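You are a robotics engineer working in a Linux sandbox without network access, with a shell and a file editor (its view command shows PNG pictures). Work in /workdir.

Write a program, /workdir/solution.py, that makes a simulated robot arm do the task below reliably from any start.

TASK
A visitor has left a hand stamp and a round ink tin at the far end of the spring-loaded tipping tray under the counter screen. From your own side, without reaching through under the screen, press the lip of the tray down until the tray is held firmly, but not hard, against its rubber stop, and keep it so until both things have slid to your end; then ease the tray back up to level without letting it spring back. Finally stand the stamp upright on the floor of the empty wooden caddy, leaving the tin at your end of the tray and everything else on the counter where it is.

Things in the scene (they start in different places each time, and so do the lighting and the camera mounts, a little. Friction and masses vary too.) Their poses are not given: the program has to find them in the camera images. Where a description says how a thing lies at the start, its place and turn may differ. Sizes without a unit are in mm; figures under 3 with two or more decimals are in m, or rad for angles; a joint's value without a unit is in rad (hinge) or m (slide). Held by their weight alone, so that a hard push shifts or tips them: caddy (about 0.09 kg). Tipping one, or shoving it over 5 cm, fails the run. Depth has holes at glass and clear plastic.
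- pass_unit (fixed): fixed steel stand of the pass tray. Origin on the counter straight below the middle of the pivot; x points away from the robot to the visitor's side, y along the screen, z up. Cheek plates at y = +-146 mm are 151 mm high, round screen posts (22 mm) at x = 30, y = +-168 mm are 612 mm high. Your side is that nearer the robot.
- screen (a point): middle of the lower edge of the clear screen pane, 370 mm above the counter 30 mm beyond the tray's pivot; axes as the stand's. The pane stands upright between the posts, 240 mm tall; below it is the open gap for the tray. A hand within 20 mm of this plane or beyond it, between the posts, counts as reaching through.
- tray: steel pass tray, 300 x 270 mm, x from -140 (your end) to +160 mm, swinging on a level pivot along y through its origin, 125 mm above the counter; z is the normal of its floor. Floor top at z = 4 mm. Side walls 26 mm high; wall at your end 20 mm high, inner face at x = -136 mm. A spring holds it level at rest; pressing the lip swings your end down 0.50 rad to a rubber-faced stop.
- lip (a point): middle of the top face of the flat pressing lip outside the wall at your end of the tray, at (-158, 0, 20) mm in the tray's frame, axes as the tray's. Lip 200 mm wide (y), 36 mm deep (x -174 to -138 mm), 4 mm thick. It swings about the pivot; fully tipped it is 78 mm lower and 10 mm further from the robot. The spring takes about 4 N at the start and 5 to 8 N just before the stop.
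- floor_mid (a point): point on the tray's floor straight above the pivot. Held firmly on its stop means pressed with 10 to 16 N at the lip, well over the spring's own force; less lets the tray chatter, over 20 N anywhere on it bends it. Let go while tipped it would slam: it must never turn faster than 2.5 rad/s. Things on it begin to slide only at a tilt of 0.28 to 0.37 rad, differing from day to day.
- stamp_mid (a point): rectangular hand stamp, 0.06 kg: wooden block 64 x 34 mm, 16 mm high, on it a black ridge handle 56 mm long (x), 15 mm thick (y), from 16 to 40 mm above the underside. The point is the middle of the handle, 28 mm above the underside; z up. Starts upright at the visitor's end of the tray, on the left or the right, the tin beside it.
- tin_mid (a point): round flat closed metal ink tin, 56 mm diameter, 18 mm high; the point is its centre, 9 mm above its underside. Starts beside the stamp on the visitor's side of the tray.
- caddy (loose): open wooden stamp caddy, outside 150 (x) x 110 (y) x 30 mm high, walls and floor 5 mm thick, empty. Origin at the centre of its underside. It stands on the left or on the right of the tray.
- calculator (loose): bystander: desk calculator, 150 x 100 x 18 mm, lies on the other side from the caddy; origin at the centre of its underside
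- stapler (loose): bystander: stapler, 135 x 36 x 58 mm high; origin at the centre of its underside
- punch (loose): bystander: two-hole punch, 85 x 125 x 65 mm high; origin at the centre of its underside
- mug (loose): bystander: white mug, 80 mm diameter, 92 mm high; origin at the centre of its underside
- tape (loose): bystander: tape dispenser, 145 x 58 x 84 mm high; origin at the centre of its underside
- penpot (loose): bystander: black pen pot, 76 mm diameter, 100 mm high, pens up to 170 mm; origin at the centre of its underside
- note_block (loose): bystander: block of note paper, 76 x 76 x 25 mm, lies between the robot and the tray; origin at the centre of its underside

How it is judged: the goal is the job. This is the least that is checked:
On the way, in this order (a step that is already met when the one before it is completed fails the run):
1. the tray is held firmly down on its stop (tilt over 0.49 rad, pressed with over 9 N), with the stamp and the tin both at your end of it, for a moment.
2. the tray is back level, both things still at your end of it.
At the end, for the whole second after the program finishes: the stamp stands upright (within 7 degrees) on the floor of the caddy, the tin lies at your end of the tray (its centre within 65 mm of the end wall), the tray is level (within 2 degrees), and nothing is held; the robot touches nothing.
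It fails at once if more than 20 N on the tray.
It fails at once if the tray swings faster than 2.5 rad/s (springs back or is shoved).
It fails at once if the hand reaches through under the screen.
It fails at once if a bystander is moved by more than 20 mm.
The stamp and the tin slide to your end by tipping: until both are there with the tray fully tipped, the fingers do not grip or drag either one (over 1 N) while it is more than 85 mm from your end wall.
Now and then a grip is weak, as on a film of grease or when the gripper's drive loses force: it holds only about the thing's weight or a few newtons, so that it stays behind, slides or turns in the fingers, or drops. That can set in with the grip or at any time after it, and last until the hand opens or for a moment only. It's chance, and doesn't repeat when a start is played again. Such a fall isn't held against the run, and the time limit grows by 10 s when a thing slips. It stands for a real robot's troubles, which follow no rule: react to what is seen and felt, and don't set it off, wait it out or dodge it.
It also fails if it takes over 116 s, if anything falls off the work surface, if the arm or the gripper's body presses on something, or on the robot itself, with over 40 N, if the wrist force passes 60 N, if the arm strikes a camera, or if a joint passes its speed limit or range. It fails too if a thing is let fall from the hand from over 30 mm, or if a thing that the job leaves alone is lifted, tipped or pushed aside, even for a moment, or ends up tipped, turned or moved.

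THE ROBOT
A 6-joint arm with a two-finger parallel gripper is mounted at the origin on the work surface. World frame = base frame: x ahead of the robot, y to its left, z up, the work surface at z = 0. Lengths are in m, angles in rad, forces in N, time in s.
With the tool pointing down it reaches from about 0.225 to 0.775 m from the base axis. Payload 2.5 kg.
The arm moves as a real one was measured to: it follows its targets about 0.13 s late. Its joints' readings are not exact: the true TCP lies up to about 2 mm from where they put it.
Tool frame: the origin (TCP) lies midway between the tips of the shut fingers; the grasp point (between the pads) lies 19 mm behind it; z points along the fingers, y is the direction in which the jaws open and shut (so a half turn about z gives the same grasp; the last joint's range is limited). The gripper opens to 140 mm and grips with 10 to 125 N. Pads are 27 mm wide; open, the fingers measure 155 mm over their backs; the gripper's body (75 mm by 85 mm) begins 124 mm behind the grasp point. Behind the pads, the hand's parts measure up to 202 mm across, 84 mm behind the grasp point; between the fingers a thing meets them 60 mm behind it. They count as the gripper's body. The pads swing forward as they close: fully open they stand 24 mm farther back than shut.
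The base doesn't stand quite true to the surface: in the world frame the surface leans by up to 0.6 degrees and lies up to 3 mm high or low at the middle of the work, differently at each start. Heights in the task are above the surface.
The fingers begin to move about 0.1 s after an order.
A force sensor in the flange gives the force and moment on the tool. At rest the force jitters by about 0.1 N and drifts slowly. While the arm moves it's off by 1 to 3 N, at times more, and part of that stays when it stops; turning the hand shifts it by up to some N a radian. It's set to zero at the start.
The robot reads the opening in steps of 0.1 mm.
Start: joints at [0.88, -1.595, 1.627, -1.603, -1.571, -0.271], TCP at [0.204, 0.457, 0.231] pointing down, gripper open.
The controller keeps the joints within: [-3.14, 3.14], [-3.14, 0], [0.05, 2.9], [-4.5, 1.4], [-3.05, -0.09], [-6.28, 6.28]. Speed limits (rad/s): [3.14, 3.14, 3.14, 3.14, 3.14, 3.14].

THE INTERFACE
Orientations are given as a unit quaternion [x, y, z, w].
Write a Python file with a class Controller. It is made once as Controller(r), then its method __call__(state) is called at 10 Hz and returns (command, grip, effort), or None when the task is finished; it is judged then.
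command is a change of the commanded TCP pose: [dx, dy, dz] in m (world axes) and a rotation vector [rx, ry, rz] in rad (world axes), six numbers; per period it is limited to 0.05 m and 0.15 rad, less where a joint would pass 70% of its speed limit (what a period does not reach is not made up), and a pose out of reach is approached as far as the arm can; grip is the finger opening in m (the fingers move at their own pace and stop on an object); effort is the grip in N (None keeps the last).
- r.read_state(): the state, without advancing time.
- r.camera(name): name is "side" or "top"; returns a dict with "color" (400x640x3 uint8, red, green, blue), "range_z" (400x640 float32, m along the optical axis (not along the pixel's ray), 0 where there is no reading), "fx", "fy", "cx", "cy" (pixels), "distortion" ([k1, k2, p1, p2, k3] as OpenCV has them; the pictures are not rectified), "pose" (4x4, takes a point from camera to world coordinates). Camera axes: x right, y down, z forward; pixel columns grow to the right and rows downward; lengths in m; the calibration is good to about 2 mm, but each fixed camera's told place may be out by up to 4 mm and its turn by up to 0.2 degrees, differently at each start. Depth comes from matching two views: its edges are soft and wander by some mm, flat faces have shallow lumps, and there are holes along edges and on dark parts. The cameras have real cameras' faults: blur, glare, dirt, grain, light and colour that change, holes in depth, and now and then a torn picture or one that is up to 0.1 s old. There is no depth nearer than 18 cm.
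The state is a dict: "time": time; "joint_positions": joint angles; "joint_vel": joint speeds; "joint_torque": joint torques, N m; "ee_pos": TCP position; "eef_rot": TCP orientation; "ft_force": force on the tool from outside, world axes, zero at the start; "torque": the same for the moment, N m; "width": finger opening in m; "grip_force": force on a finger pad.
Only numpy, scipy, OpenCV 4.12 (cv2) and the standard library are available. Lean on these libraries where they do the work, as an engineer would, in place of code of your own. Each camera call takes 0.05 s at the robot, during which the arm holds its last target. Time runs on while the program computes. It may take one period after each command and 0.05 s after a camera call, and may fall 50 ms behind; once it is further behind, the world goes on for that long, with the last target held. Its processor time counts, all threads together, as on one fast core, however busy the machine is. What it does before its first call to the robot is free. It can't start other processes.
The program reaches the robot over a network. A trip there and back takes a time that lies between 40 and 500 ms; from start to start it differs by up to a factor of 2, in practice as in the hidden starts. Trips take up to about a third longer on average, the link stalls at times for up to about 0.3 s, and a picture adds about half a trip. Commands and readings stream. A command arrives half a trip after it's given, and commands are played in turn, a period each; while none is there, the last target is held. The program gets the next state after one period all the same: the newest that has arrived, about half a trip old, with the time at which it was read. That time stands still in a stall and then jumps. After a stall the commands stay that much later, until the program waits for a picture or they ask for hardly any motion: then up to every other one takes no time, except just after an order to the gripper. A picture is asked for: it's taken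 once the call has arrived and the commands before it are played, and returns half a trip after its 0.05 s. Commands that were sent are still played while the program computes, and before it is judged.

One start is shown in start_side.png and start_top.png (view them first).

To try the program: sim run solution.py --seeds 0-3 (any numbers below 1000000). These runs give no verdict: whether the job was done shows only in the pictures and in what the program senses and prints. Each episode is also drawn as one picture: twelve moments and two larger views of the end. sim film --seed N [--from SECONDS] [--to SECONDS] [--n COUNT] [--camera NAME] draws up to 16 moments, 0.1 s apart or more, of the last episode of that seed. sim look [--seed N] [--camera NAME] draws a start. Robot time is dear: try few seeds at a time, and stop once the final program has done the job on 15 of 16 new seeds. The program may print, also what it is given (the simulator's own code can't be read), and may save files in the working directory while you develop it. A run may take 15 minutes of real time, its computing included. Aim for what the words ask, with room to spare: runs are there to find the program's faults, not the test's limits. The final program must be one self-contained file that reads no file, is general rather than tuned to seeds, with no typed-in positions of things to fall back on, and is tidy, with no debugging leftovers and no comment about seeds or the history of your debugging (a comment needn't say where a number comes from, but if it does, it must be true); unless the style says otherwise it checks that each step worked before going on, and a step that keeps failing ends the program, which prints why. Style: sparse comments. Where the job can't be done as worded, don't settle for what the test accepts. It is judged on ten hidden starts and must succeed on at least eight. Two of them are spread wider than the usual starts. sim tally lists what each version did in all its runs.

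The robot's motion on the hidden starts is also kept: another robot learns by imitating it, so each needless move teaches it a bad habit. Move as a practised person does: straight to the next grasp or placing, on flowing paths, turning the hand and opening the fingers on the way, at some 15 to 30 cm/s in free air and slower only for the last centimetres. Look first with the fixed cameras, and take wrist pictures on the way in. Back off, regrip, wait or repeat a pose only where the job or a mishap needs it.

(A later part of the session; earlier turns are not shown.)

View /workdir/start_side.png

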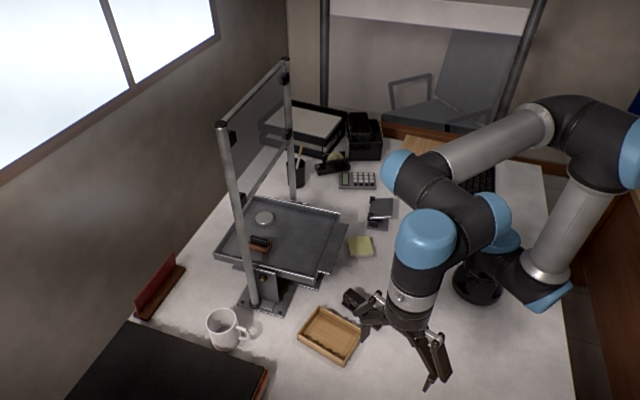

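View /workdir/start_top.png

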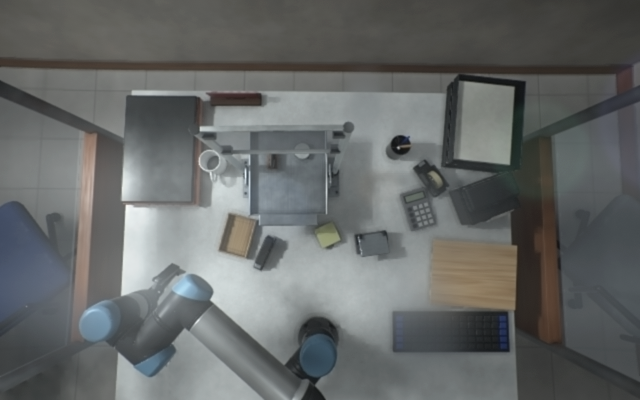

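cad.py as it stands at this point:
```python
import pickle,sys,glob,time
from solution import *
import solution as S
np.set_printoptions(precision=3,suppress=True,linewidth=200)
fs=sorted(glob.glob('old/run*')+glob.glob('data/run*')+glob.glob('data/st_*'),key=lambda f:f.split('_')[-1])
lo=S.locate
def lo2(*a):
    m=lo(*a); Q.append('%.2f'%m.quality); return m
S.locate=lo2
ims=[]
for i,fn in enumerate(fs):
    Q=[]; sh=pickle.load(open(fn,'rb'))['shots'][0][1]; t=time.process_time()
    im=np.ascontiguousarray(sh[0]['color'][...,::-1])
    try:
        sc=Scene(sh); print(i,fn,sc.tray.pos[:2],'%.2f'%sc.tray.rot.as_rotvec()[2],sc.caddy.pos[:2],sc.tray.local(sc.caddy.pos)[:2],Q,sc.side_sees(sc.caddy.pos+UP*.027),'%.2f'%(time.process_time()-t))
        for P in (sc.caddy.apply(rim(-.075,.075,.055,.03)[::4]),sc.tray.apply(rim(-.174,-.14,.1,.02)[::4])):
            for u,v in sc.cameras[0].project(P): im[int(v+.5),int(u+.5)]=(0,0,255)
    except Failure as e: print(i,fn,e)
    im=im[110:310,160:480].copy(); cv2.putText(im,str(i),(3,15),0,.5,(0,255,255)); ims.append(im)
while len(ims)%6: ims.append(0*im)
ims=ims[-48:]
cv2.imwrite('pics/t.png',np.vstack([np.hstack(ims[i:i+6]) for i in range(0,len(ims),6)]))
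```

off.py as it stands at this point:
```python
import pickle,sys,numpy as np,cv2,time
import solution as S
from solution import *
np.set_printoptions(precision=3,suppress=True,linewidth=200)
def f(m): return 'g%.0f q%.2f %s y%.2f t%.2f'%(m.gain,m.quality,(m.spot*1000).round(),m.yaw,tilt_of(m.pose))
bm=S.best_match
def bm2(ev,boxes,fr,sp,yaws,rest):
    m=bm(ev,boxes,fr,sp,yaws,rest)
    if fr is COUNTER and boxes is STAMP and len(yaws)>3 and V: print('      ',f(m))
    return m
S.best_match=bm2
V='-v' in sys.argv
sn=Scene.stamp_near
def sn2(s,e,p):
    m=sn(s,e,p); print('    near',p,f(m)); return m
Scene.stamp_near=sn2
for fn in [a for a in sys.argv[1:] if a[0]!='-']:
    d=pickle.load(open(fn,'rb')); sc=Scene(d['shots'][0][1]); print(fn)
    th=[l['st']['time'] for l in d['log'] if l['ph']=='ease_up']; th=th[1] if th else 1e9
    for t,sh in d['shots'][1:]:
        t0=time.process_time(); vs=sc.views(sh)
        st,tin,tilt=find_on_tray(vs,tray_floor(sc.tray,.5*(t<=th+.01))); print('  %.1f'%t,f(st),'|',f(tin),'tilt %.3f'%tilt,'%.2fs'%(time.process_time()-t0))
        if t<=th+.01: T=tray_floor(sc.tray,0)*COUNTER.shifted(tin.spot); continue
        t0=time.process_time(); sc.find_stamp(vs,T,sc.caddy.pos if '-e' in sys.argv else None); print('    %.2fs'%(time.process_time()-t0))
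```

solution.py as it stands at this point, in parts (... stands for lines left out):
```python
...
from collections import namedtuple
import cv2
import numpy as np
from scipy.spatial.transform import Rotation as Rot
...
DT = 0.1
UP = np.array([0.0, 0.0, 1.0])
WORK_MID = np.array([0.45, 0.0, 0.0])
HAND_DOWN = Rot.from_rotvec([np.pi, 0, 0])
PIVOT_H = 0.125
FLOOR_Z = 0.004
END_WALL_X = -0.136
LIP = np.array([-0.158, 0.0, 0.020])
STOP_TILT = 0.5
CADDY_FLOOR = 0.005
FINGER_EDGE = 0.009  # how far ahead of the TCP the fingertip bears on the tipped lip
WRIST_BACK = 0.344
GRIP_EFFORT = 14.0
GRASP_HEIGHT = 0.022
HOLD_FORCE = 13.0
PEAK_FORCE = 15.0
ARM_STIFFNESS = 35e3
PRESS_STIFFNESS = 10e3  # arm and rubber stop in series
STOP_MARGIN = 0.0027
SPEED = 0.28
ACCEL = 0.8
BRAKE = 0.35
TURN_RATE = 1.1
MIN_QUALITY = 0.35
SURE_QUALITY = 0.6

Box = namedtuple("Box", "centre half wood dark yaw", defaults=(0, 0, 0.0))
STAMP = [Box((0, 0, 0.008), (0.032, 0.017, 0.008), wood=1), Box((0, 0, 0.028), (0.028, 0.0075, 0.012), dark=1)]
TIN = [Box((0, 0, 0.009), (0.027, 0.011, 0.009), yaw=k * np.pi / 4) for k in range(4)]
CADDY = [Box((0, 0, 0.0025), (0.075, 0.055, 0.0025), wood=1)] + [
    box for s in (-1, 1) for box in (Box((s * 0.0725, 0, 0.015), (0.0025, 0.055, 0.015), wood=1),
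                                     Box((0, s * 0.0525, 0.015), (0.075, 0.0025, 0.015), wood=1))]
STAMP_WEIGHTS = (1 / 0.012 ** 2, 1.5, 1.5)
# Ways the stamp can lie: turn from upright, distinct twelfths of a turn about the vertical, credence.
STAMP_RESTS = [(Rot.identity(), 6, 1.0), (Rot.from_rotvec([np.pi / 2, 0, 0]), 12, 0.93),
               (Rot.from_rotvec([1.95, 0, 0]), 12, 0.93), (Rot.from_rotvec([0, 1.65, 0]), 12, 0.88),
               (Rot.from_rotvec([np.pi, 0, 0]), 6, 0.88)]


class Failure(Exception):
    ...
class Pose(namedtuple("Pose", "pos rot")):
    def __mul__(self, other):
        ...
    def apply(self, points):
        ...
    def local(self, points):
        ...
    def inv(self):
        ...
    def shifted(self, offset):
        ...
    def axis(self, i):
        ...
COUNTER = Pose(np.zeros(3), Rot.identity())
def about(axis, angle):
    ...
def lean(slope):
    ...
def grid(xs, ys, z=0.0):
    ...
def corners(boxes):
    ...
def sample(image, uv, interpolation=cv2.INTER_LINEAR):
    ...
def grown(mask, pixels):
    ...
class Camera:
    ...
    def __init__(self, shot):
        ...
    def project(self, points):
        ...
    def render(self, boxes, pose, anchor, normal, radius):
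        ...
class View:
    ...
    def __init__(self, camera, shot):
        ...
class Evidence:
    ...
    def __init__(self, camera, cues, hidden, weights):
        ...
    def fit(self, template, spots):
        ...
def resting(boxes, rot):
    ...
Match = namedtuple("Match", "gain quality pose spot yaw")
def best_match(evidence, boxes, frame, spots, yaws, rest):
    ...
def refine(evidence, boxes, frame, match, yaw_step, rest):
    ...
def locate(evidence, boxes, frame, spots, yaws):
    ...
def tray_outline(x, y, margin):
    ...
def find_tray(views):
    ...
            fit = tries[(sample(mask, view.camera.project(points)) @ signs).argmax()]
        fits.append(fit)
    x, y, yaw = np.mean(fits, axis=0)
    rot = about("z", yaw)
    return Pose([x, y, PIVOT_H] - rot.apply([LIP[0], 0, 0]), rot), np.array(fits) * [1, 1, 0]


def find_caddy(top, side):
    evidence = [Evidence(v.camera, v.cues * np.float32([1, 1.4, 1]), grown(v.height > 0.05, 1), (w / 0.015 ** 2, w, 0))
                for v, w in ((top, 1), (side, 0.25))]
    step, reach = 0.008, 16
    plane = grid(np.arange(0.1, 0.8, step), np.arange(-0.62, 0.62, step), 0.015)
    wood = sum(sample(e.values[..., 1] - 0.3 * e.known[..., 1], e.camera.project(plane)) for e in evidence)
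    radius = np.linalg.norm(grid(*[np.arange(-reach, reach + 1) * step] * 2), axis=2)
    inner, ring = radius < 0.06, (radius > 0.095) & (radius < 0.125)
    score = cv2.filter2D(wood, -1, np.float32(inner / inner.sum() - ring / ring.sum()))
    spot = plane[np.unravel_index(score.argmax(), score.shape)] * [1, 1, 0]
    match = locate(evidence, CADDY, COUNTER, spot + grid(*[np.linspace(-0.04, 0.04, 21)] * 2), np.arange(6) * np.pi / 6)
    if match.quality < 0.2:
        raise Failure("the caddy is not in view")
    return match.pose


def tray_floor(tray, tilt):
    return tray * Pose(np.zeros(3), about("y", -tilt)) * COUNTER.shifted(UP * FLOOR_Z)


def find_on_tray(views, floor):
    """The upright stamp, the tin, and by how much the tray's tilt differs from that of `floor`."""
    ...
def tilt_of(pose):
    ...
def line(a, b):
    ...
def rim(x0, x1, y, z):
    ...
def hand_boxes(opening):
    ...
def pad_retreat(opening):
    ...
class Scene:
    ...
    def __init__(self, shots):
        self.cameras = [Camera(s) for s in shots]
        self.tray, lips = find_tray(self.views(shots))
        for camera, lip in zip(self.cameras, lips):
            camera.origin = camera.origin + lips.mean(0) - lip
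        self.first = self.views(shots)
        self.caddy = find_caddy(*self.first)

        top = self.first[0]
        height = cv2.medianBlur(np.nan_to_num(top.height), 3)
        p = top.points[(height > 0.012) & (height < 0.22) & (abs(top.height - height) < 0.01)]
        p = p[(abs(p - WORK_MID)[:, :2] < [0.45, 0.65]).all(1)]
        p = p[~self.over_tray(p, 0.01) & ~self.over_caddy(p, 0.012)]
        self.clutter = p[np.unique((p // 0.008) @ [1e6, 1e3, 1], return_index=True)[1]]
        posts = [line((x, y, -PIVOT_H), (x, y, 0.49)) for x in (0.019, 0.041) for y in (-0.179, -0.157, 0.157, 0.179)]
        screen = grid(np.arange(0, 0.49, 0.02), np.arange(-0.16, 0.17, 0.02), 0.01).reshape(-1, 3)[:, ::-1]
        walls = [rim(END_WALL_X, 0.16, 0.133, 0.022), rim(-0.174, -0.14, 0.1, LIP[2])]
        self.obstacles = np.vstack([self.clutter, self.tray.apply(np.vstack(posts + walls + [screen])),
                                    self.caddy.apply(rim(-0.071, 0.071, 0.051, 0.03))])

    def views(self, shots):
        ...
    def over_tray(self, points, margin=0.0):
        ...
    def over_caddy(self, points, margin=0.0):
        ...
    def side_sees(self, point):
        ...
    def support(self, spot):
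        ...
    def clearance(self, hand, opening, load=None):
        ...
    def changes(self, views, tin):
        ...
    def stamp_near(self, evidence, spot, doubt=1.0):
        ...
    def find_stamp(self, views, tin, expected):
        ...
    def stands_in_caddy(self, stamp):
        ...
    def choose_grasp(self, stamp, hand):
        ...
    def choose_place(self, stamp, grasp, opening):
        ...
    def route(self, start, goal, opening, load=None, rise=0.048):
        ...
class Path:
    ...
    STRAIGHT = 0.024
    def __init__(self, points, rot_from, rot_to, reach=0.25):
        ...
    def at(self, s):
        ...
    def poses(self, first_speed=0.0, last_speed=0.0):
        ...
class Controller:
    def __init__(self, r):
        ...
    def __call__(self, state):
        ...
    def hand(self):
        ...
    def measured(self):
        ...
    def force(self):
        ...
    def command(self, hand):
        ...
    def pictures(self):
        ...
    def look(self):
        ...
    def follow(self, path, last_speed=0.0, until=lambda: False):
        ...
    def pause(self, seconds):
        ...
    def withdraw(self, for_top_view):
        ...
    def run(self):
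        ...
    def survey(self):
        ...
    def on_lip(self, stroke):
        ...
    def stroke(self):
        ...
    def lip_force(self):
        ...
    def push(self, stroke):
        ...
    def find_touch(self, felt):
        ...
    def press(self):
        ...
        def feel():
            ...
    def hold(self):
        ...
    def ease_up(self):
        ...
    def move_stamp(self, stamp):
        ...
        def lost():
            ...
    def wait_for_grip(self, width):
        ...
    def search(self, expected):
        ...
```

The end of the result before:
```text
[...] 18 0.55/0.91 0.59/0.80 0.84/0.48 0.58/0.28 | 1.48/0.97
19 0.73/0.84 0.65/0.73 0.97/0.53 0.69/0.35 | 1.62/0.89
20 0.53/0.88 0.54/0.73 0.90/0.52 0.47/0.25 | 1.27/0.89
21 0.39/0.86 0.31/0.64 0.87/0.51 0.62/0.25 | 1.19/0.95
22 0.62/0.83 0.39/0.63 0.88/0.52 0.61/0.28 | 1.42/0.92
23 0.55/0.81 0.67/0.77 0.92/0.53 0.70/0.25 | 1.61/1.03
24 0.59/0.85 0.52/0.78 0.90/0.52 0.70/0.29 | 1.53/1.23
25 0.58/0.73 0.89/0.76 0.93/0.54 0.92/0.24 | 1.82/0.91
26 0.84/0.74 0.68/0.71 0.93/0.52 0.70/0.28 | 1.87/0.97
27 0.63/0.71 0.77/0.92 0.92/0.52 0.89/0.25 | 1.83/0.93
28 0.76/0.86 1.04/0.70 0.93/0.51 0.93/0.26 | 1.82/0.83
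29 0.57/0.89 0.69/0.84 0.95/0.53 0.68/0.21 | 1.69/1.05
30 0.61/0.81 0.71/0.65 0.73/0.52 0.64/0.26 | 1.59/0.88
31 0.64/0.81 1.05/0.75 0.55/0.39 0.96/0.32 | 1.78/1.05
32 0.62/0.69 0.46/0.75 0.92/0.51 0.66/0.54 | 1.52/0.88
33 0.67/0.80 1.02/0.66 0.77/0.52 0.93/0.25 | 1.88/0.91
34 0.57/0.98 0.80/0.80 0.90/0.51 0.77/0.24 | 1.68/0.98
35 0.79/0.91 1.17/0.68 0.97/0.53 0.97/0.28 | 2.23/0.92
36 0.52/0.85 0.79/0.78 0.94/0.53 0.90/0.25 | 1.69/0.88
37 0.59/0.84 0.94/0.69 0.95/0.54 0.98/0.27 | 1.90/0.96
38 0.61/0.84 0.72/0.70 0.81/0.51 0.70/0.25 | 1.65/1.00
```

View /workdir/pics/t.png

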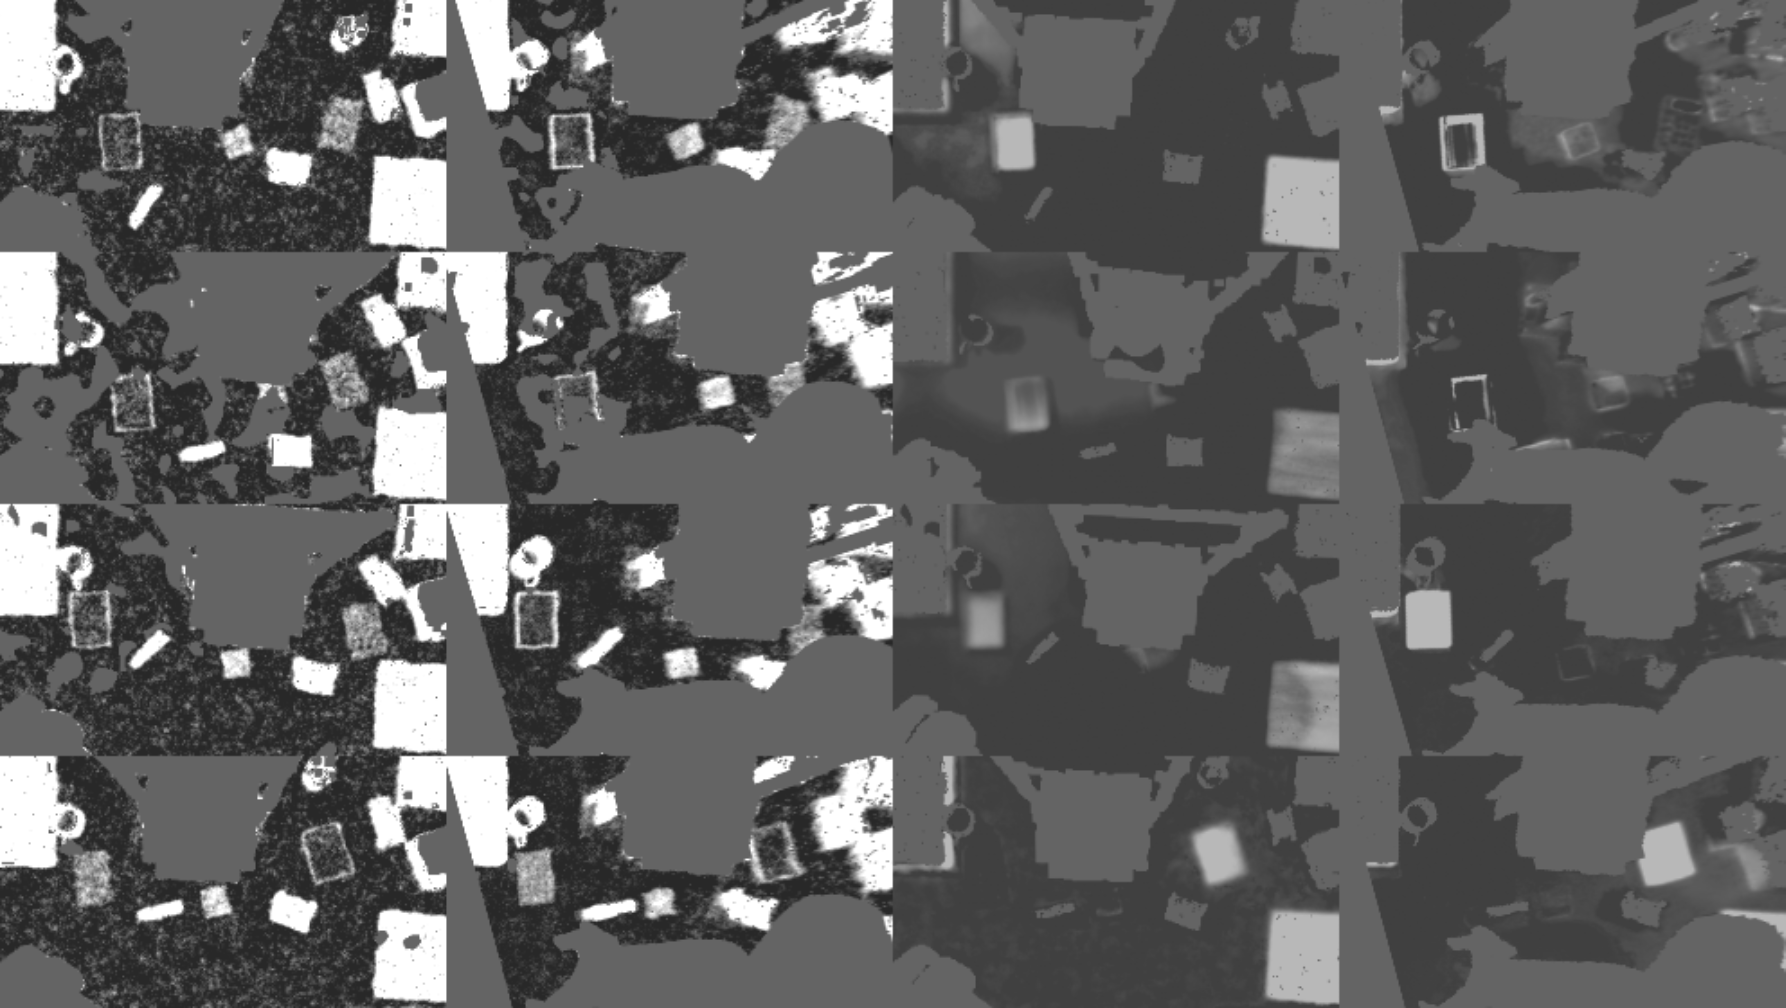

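```bash
cd /workdir; python3 - <<'E'
s=open('solution.py').read()
a=s.index('def find_caddy'); b=s.index('def tray_floor')
s=s[:a]+'''def find_caddy(views):
    """Pose of the caddy: a thin rectangular ridge in depth around a low, wood-coloured patch."""
    step, reach = 0.005, 22
    plane = grid(np.arange(0.1, 0.8, step), np.arange(-0.62, 0.62, step), 0.022)
    maps = 0
    for view, weight in zip(views, (1.0, 0.6)):
        uv = view.camera.project(plane)
        height = sample(cv2.medianBlur(np.nan_to_num(view.height, nan=0.005), 3), uv).clip(0, None)
        low = ~grown(height > 0.04, 2)
        ridge = cv2.morphologyEx(height, cv2.MORPH_TOPHAT, np.ones((7, 7), np.uint8))
        raised = (height - ridge > 0.012) & (height < 0.11)
        wood = cv2.morphologyEx(sample(view.cues[..., 1], uv).clip(0, None) * low, cv2.MORPH_TOPHAT,
                                np.ones((34, 34), np.uint8))
        maps = maps + weight * np.dstack([np.minimum(ridge / 0.012, 1) * low, np.minimum(wood / 0.2, 1), raised])
    maps = np.float32(np.pad(maps, ((reach, reach), (reach, reach), (0, 0))))
    offsets = grid(*[np.arange(-reach, reach + 1) * step] * 2)

    def best(yaws):
        found = []
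        for yaw in yaws:
            out = (abs(offsets @ about("z", yaw).as_matrix())[..., :2] - [0.075, 0.055]).max(2)
            wall, inner, outer = (m / m.sum() for m in (abs(out + 0.003) < 0.006, out < -0.018, abs(out - 0.02) < 0.007))
            kernel = np.dstack([wall - (inner + outer) / 2, 0.4 * (inner + wall) - 0.8 * outer, -inner])
            _, score, _, (j, i) = cv2.minMaxLoc(cv2.matchTemplate(maps, np.float32(kernel), cv2.TM_CCORR))
            found.append((score, yaw, i, j))
        return max(found)

    score, yaw, i, j = best(best(np.arange(12) * np.pi / 12)[1] + np.linspace(-0.1, 0.1, 5))
    if score < 0.5:
        raise Failure("the caddy is not in view")
    return Pose(plane[i, j] * [1, 1, 0], about("z", yaw))


'''+s[b:]
s=s.replace("find_caddy(*self.first)","find_caddy(self.first)")
a=s.index('CADDY = [Box'); b=s.index('STAMP_WEIGHTS =')
s=s[:a]+s[b:]
open('solution.py','w').write(s)
c=open('cad.py').read()
c=c.replace("lo=S.locate","""mm=cv2.minMaxLoc
def mm2(a):
    if a.shape==(140,248): M.append(a)
    return mm(a)
cv2.minMaxLoc=mm2
def marg():
    a=np.max(M,0); _,b,_,p=mm(a); cv2.circle(a,p,16,-9,-1); return '%.2f/%.2f'%(b,a.max())
lo=S.locate""").replace("Q=[];","Q=[]; M=[];").replace("[:2],Q,","[:2],marg(),")
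open('cad.py','w').write(c)
E
export OMP_NUM_THREADS=1; python3 cad.py | sed 's/ [a-z]*\/[a-z_0-9]*.pkl//'
```

View /workdir/pics/t.png

```text
0 [ 0.59  -0.046] -0.10 [0.525 0.27 ] [-0.096  0.308] 2.33/0.70 True 0.25
1 [0.612 0.081] 0.12 [ 0.5   -0.285] [-0.153 -0.351] 2.06/0.58 True 0.24
2 [0.633 0.062] 0.06 [0.345 0.425] [-0.266  0.38 ] 2.17/0.63 True 0.24
3 [0.576 0.156] 0.08 [ 0.57 -0.31] [-0.041 -0.464] 2.04/0.57 True 0.23
4 [0.621 0.097] -0.06 [0.405 0.28 ] [-0.226  0.17 ] 1.64/0.49 True 0.23
5 [0.602 0.027] -0.09 [ 0.445 -0.29 ] [-0.128 -0.33 ] 2.02/0.62 True 0.22
6 [0.614 0.119] 0.03 [ 0.485 -0.31 ] [-0.14  -0.426] 2.15/0.61 True 0.23
7 [ 0.591 -0.102] 0.05 [0.375 0.41 ] [-0.193  0.522] 2.04/0.72 True 0.22
8 [0.607 0.031] -0.08 [ 0.395 -0.295] [-0.187 -0.341] 1.99/0.62 True 0.22
9 [ 0.615 -0.033] 0.06 [0.345 0.355] [-0.247  0.403] 2.24/0.62 True 0.23
10 [ 0.612 -0.09 ] -0.12 [0.38 0.25] [-0.269  0.311] 0.99/0.42 True 0.23
11 [ 0.624 -0.033] 0.07 [ 0.505 -0.34 ] [-0.139 -0.299] 1.78/0.50 True 0.22
12 [0.577 0.059] -0.05 [0.37 0.31] [-0.219  0.241] 2.14/0.66 True 0.22
13 [0.618 0.032] -0.05 [0.39 0.3 ] [-0.241  0.256] 2.15/0.64 True 0.22
14 [0.606 0.084] -0.09 [ 0.41 -0.31] [-0.161 -0.41 ] 1.81/0.54 True 0.23
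15 [0.63  0.031] -0.05 [0.435 0.29 ] [-0.207  0.25 ] 2.21/0.65 True 0.23
16 [ 0.597 -0.008] 0.04 [0.55  0.385] [-0.031  0.394] 2.15/0.56 True 0.23
17 [ 0.616 -0.021] 0.08 [ 0.365 -0.28 ] [-0.272 -0.237] 1.97/0.53 True 0.24
18 [ 0.582 -0.037] -0.09 [ 0.45  -0.385] [-0.099 -0.359] 1.76/0.54 True 0.23
19 [0.596 0.067] 0.07 [ 0.445 -0.315] [-0.177 -0.371] 1.85/0.46 True 0.23
20 [0.584 0.053] 0.06 [ 0.485 -0.315] [-0.122 -0.361] 1.63/0.50 True 0.23
21 [0.589 0.033] -0.00 [ 0.37  -0.265] [-0.218 -0.299] 1.67/0.53 True 0.23
22 [ 0.628 -0.01 ] -0.11 [ 0.59 -0.32] [-0.003 -0.313] 1.63/0.58 True 0.23
23 [0.576 0.124] 0.03 [ 0.37  -0.265] [-0.217 -0.383] 1.97/0.58 True 0.23
24 [0.646 0.011] 0.00 [ 0.42  -0.335] [-0.227 -0.345] 1.80/0.56 True 0.23
25 [ 0.583 -0.045] -0.10 [0.485 0.305] [-0.131  0.339] 2.32/0.69 True 0.23
26 [0.615 0.025] -0.10 [ 0.46 -0.38] [-0.115 -0.418] 2.06/0.47 True 0.23
27 [0.623 0.021] 0.01 [0.36 0.33] [-0.26   0.311] 2.23/0.67 True 0.23
28 [0.614 0.098] 0.02 [0.43  0.325] [-0.181  0.23 ] 2.09/0.65 True 0.23
29 [0.619 0.014] 0.08 [ 0.435 -0.27 ] [-0.206 -0.269] 2.00/0.61 True 0.23
30 [0.576 0.091] -0.06 [ 0.555 -0.28 ] [ 0.001 -0.371] 1.91/0.46 True 0.23
31 [ 0.581 -0.068] -0.07 [0.475 0.365] [-0.136  0.424] 2.07/0.59 True 0.24
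32 [ 0.597 -0.001] 0.12 [ 0.45 -0.35] [-0.189 -0.328] 1.84/0.51 True 0.23
33 [0.609 0.156] -0.07 [0.43 0.37] [-0.193  0.202] 2.16/0.62 True 0.23
34 [0.625 0.07 ] -0.08 [ 0.425 -0.24 ] [-0.177 -0.324] 2.06/0.61 True 0.22
35 [ 0.613 -0.091] 0.05 [0.515 0.29 ] [-0.08   0.385] 2.44/0.66 True 0.22
36 [0.591 0.042] 0.02 [0.38 0.35] [-0.204  0.313] 2.23/0.70 True 0.22
37 [ 0.585 -0.027] -0.02 [0.4   0.345] [-0.191  0.369] 2.30/0.66 True 0.23
38 [0.626 0.051] -0.07 [ 0.525 -0.29 ] [-0.076 -0.348] 1.88/0.50 True 0.23
```

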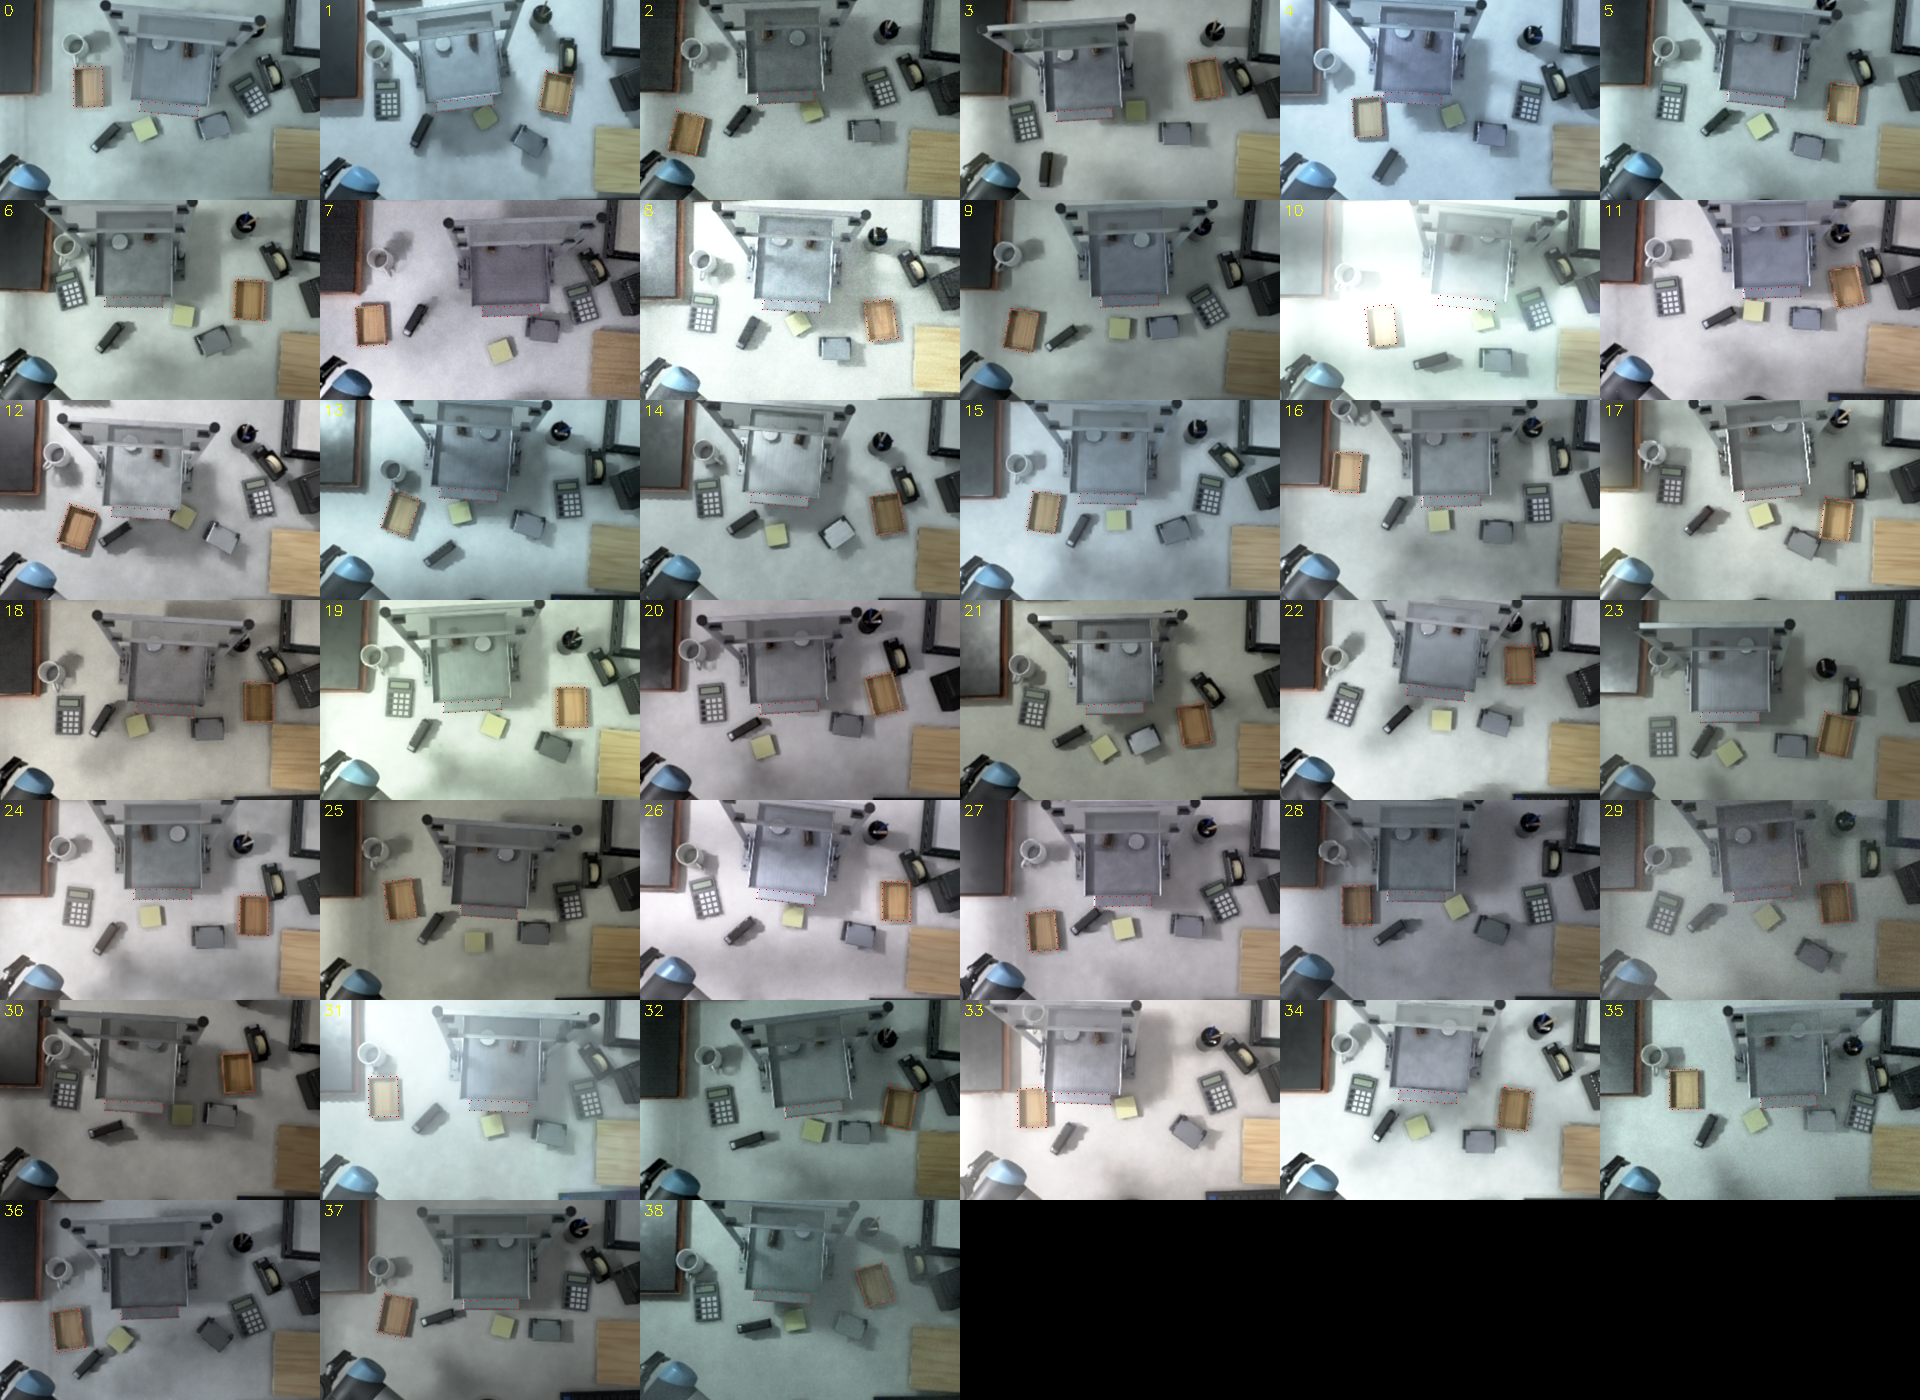

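```bash
cd /workdir; sed -i 's/if score < 0.5:/if score < 0.6:/' solution.py; sed -i 's/def sn2(s,e,p):/def sn2(s,e,p,**k):/; s/sn(s,e,p)/sn(s,e,p,**k)/' off.py; export OMP_NUM_THREADS=1; python3 off.py -v data/run_17992266292* data/run_17992266331* data/run_17992267* | grep -v 't1.65\|t3.14' | awk '/tilt/{n++} /pkl/{n=0} n<=3||n==7'
cat > sh2.py <<'E'
import pickle,sys,numpy as np,cv2
from solution import *
rows=[]
for a in sys.argv[1:]:
    fn,k,x,y,z=a.split(',')
    d=pickle.load(open(fn,'rb')); sc=Scene(d['shots'][0][1]); sh=d['shots'][int(k)][1]
    ims=[]; vs=sc.views(sh)
    for v,c,e in zip(vs,sh,sc.changes(vs,COUNTER)):
        uv=v.camera.project(np.array([x,y,z],float)).astype(int); a,b=min(uv[1]-25,350),uv[0]-25; sl=np.s_[a:a+50,b:b+50]
        ims.append(c['color'][sl][...,::-1]); 
        val=e.values[sl]/e.weights/[.045,1,1]
        ims.append(cv2.applyColorMap(np.uint8(np.clip(val[...,0]*.9+.1,0,1)*255),cv2.COLORMAP_TURBO)*(e.known[sl][...,:1]>0))
        ims.append(np.uint8(np.dstack([val[...,2],e.known[sl][...,2]==0,val[...,1]])*255))
    rows.append(cv2.resize(np.hstack(ims),None,fx=6,fy=6,interpolation=cv2.INTER_NEAREST))
cv2.imwrite('pics/t.png',np.vstack(rows))
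E
python3 sh2.py data/run_1799226629206788212.pkl,6,.59,-.33,0 data/run_1799226633187717440.pkl,6,.51,-.21,0 data/run_1799226686654291892.pkl,2,.47,.06,.13 data/run_1799226711442803972.pkl,2,.28,.18,0 data/run_1799226629206788212.pkl,2,.52,-.013,.13
```

View /workdir/pics/t.png

```text
data/run_1799226629206788212.pkl
  10.0 g1555 q0.77 [-103.   64.    0.] y0.00 t0.50 | g140 q0.79 [-104.  -47.    0.] y0.00 t0.50 tilt 0.007 0.21s
  17.0 g1822 q0.83 [-102.   65.    0.] y0.00 t0.00 | g728 q1.20 [-108.  -53.    0.] y0.00 t0.00 tilt 0.006 0.20s
       g1351 q0.76 [521. -12. 129.] y0.00 t0.00
       g1124 q0.60 [521. -18. 129.] y0.00 t1.57
       g981 q0.55 [521. -18. 129.] y0.00 t1.95
    near [ 0.515 -0.006  0.153] g1369 q0.78 [520. -13. 129.] y-0.10 t0.00
    0.44s
  24.4 g170 q0.11 [-128.  -45.    0.] y0.00 t0.00 | g774 q1.25 [-107.  -51.    0.] y0.00 t0.00 tilt -0.003 0.18s
       g217 q0.14 [ 586. -313.    0.] y0.00 t0.00
       g138 q0.08 [ 583. -307.    0.] y3.14 t1.57
       g211 q0.14 [ 583. -310.    0.] y3.14 t1.95
    near [ 0.583 -0.31   0.034] g254 q0.17 [ 585. -312.    0.] y0.26 t0.00
       g-287 q-0.18 [470. 591.  48.] y2.62 t0.00
       g-451 q-0.24 [473. 591.  48.] y1.57 t1.57
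       g-300 q-0.20 [470. 588.  48.] y5.76 t1.95
    near [0.491 0.579 0.061] g-273 q-0.44 [471. 590.  48.] y2.46 t0.00
    0.87s
data/run_1799226633187717440.pkl
  12.5 g1031 q0.95 [-102.  -50.    0.] y0.10 t0.50 | g788 q1.35 [-108.   56.    0.] y0.00 t0.50 tilt 0.008 0.19s
  20.1 g2368 q1.14 [-101.  -47.    0.] y0.00 t0.00 | g721 q1.06 [-108.   54.    0.] y0.00 t0.00 tilt -0.007 0.19s
       g2323 q1.14 [526. -87. 129.] y0.00 t0.00
       g2137 q0.96 [526. -90. 129.] y0.00 t1.57
       g2114 q0.99 [526. -90. 129.] y0.00 t1.95
    near [ 0.517 -0.087  0.171] g2334 q1.15 [526. -86. 129.] y0.10 t0.00
    0.43s
  28.5 g59 q0.03 [-120.   59.    0.] y0.00 t0.00 | g801 q1.19 [-107.   55.    0.] y0.00 t0.00 tilt 0.001 0.17s
       g266 q0.18 [ 493. -206.    0.] y0.00 t0.00
       g286 q0.18 [ 493. -197.    0.] y3.14 t1.57
       g337 q0.22 [ 493. -200.    0.] y3.14 t1.95
    near [ 0.49  -0.203  0.031] g345 q0.23 [ 493. -202.    0.] y3.14 t1.95
    0.39s
data/run_1799226711442803972.pkl
  9.7 g1442 q1.00 [-102.   45.    0.] y0.00 t0.50 | g387 q0.99 [-107.  -51.    0.] y0.00 t0.50 tilt -0.001 0.19s
  17.8 g154 q0.08 [-119.  -50.    0.] y0.00 t0.00 | g773 q1.15 [-106.  -54.    0.] y0.00 t0.00 tilt -0.000 0.16s
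       g655 q0.86 [284. 180.   0.] y0.00 t0.00
       g547 q0.59 [284. 174.   0.] y0.00 t1.57
       g557 q0.64 [284. 177.   0.] y0.00 t1.95
    near [0.281 0.18  0.039] g658 q0.87 [284. 180.   0.] y0.10 t0.00
    0.43s
  25.1 g234 q0.26 [-107.  -51.    0.] y0.10 t0.00 | g474 q1.36 [-103.  -53.    0.] y0.00 t0.00 tilt -0.003 0.17s
       g1598 q0.92 [385. 302.   5.] y2.62 t0.00
       g1381 q0.66 [385. 305.   5.] y3.14 t1.57
       g1505 q0.88 [385. 302.   5.] y3.14 t1.95
    near [0.379 0.308 0.042] g1700 q0.94 [387. 302.   5.] y2.88 t0.00
    0.46s
data/run_1799226713544961446.pkl
  11.4 g1542 q1.15 [-100.  -52.    0.] y0.10 t0.50 | g576 q1.24 [-106.   57.    0.] y0.00 t0.50 tilt 0.005 0.19s
  19.9 g122 q0.08 [-134.   64.    0.] y-0.26 t0.00 | g873 q1.11 [-110.   58.    0.] y0.00 t0.00 tilt 0.002 0.18s
       g1474 q1.04 [ 436. -131.    0.] y2.09 t0.00
       g1365 q0.82 [ 433. -131.    0.] y5.24 t1.57
       g1319 q0.83 [ 439. -131.    0.] y2.09 t1.95
    near [ 0.436 -0.131  0.036] g1558 q1.01 [ 436. -131.    0.] y2.36 t0.00
    0.40s
  28.1 g126 q0.06 [-125.   60.    0.] y0.00 t0.00 | g923 q1.17 [-109.   56.    0.] y0.00 t0.00 tilt 0.004 0.18s
       g876 q1.15 [ 411. -310.    5.] y1.57 t0.00
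       g860 q0.96 [ 405. -310.    5.] y4.71 t1.57
       g841 q1.05 [ 408. -313.    5.] y4.71 t1.95
    near [ 0.408 -0.292  0.037] g880 q1.21 [ 410. -311.    5.] y1.57 t0.00
    0.38s
```

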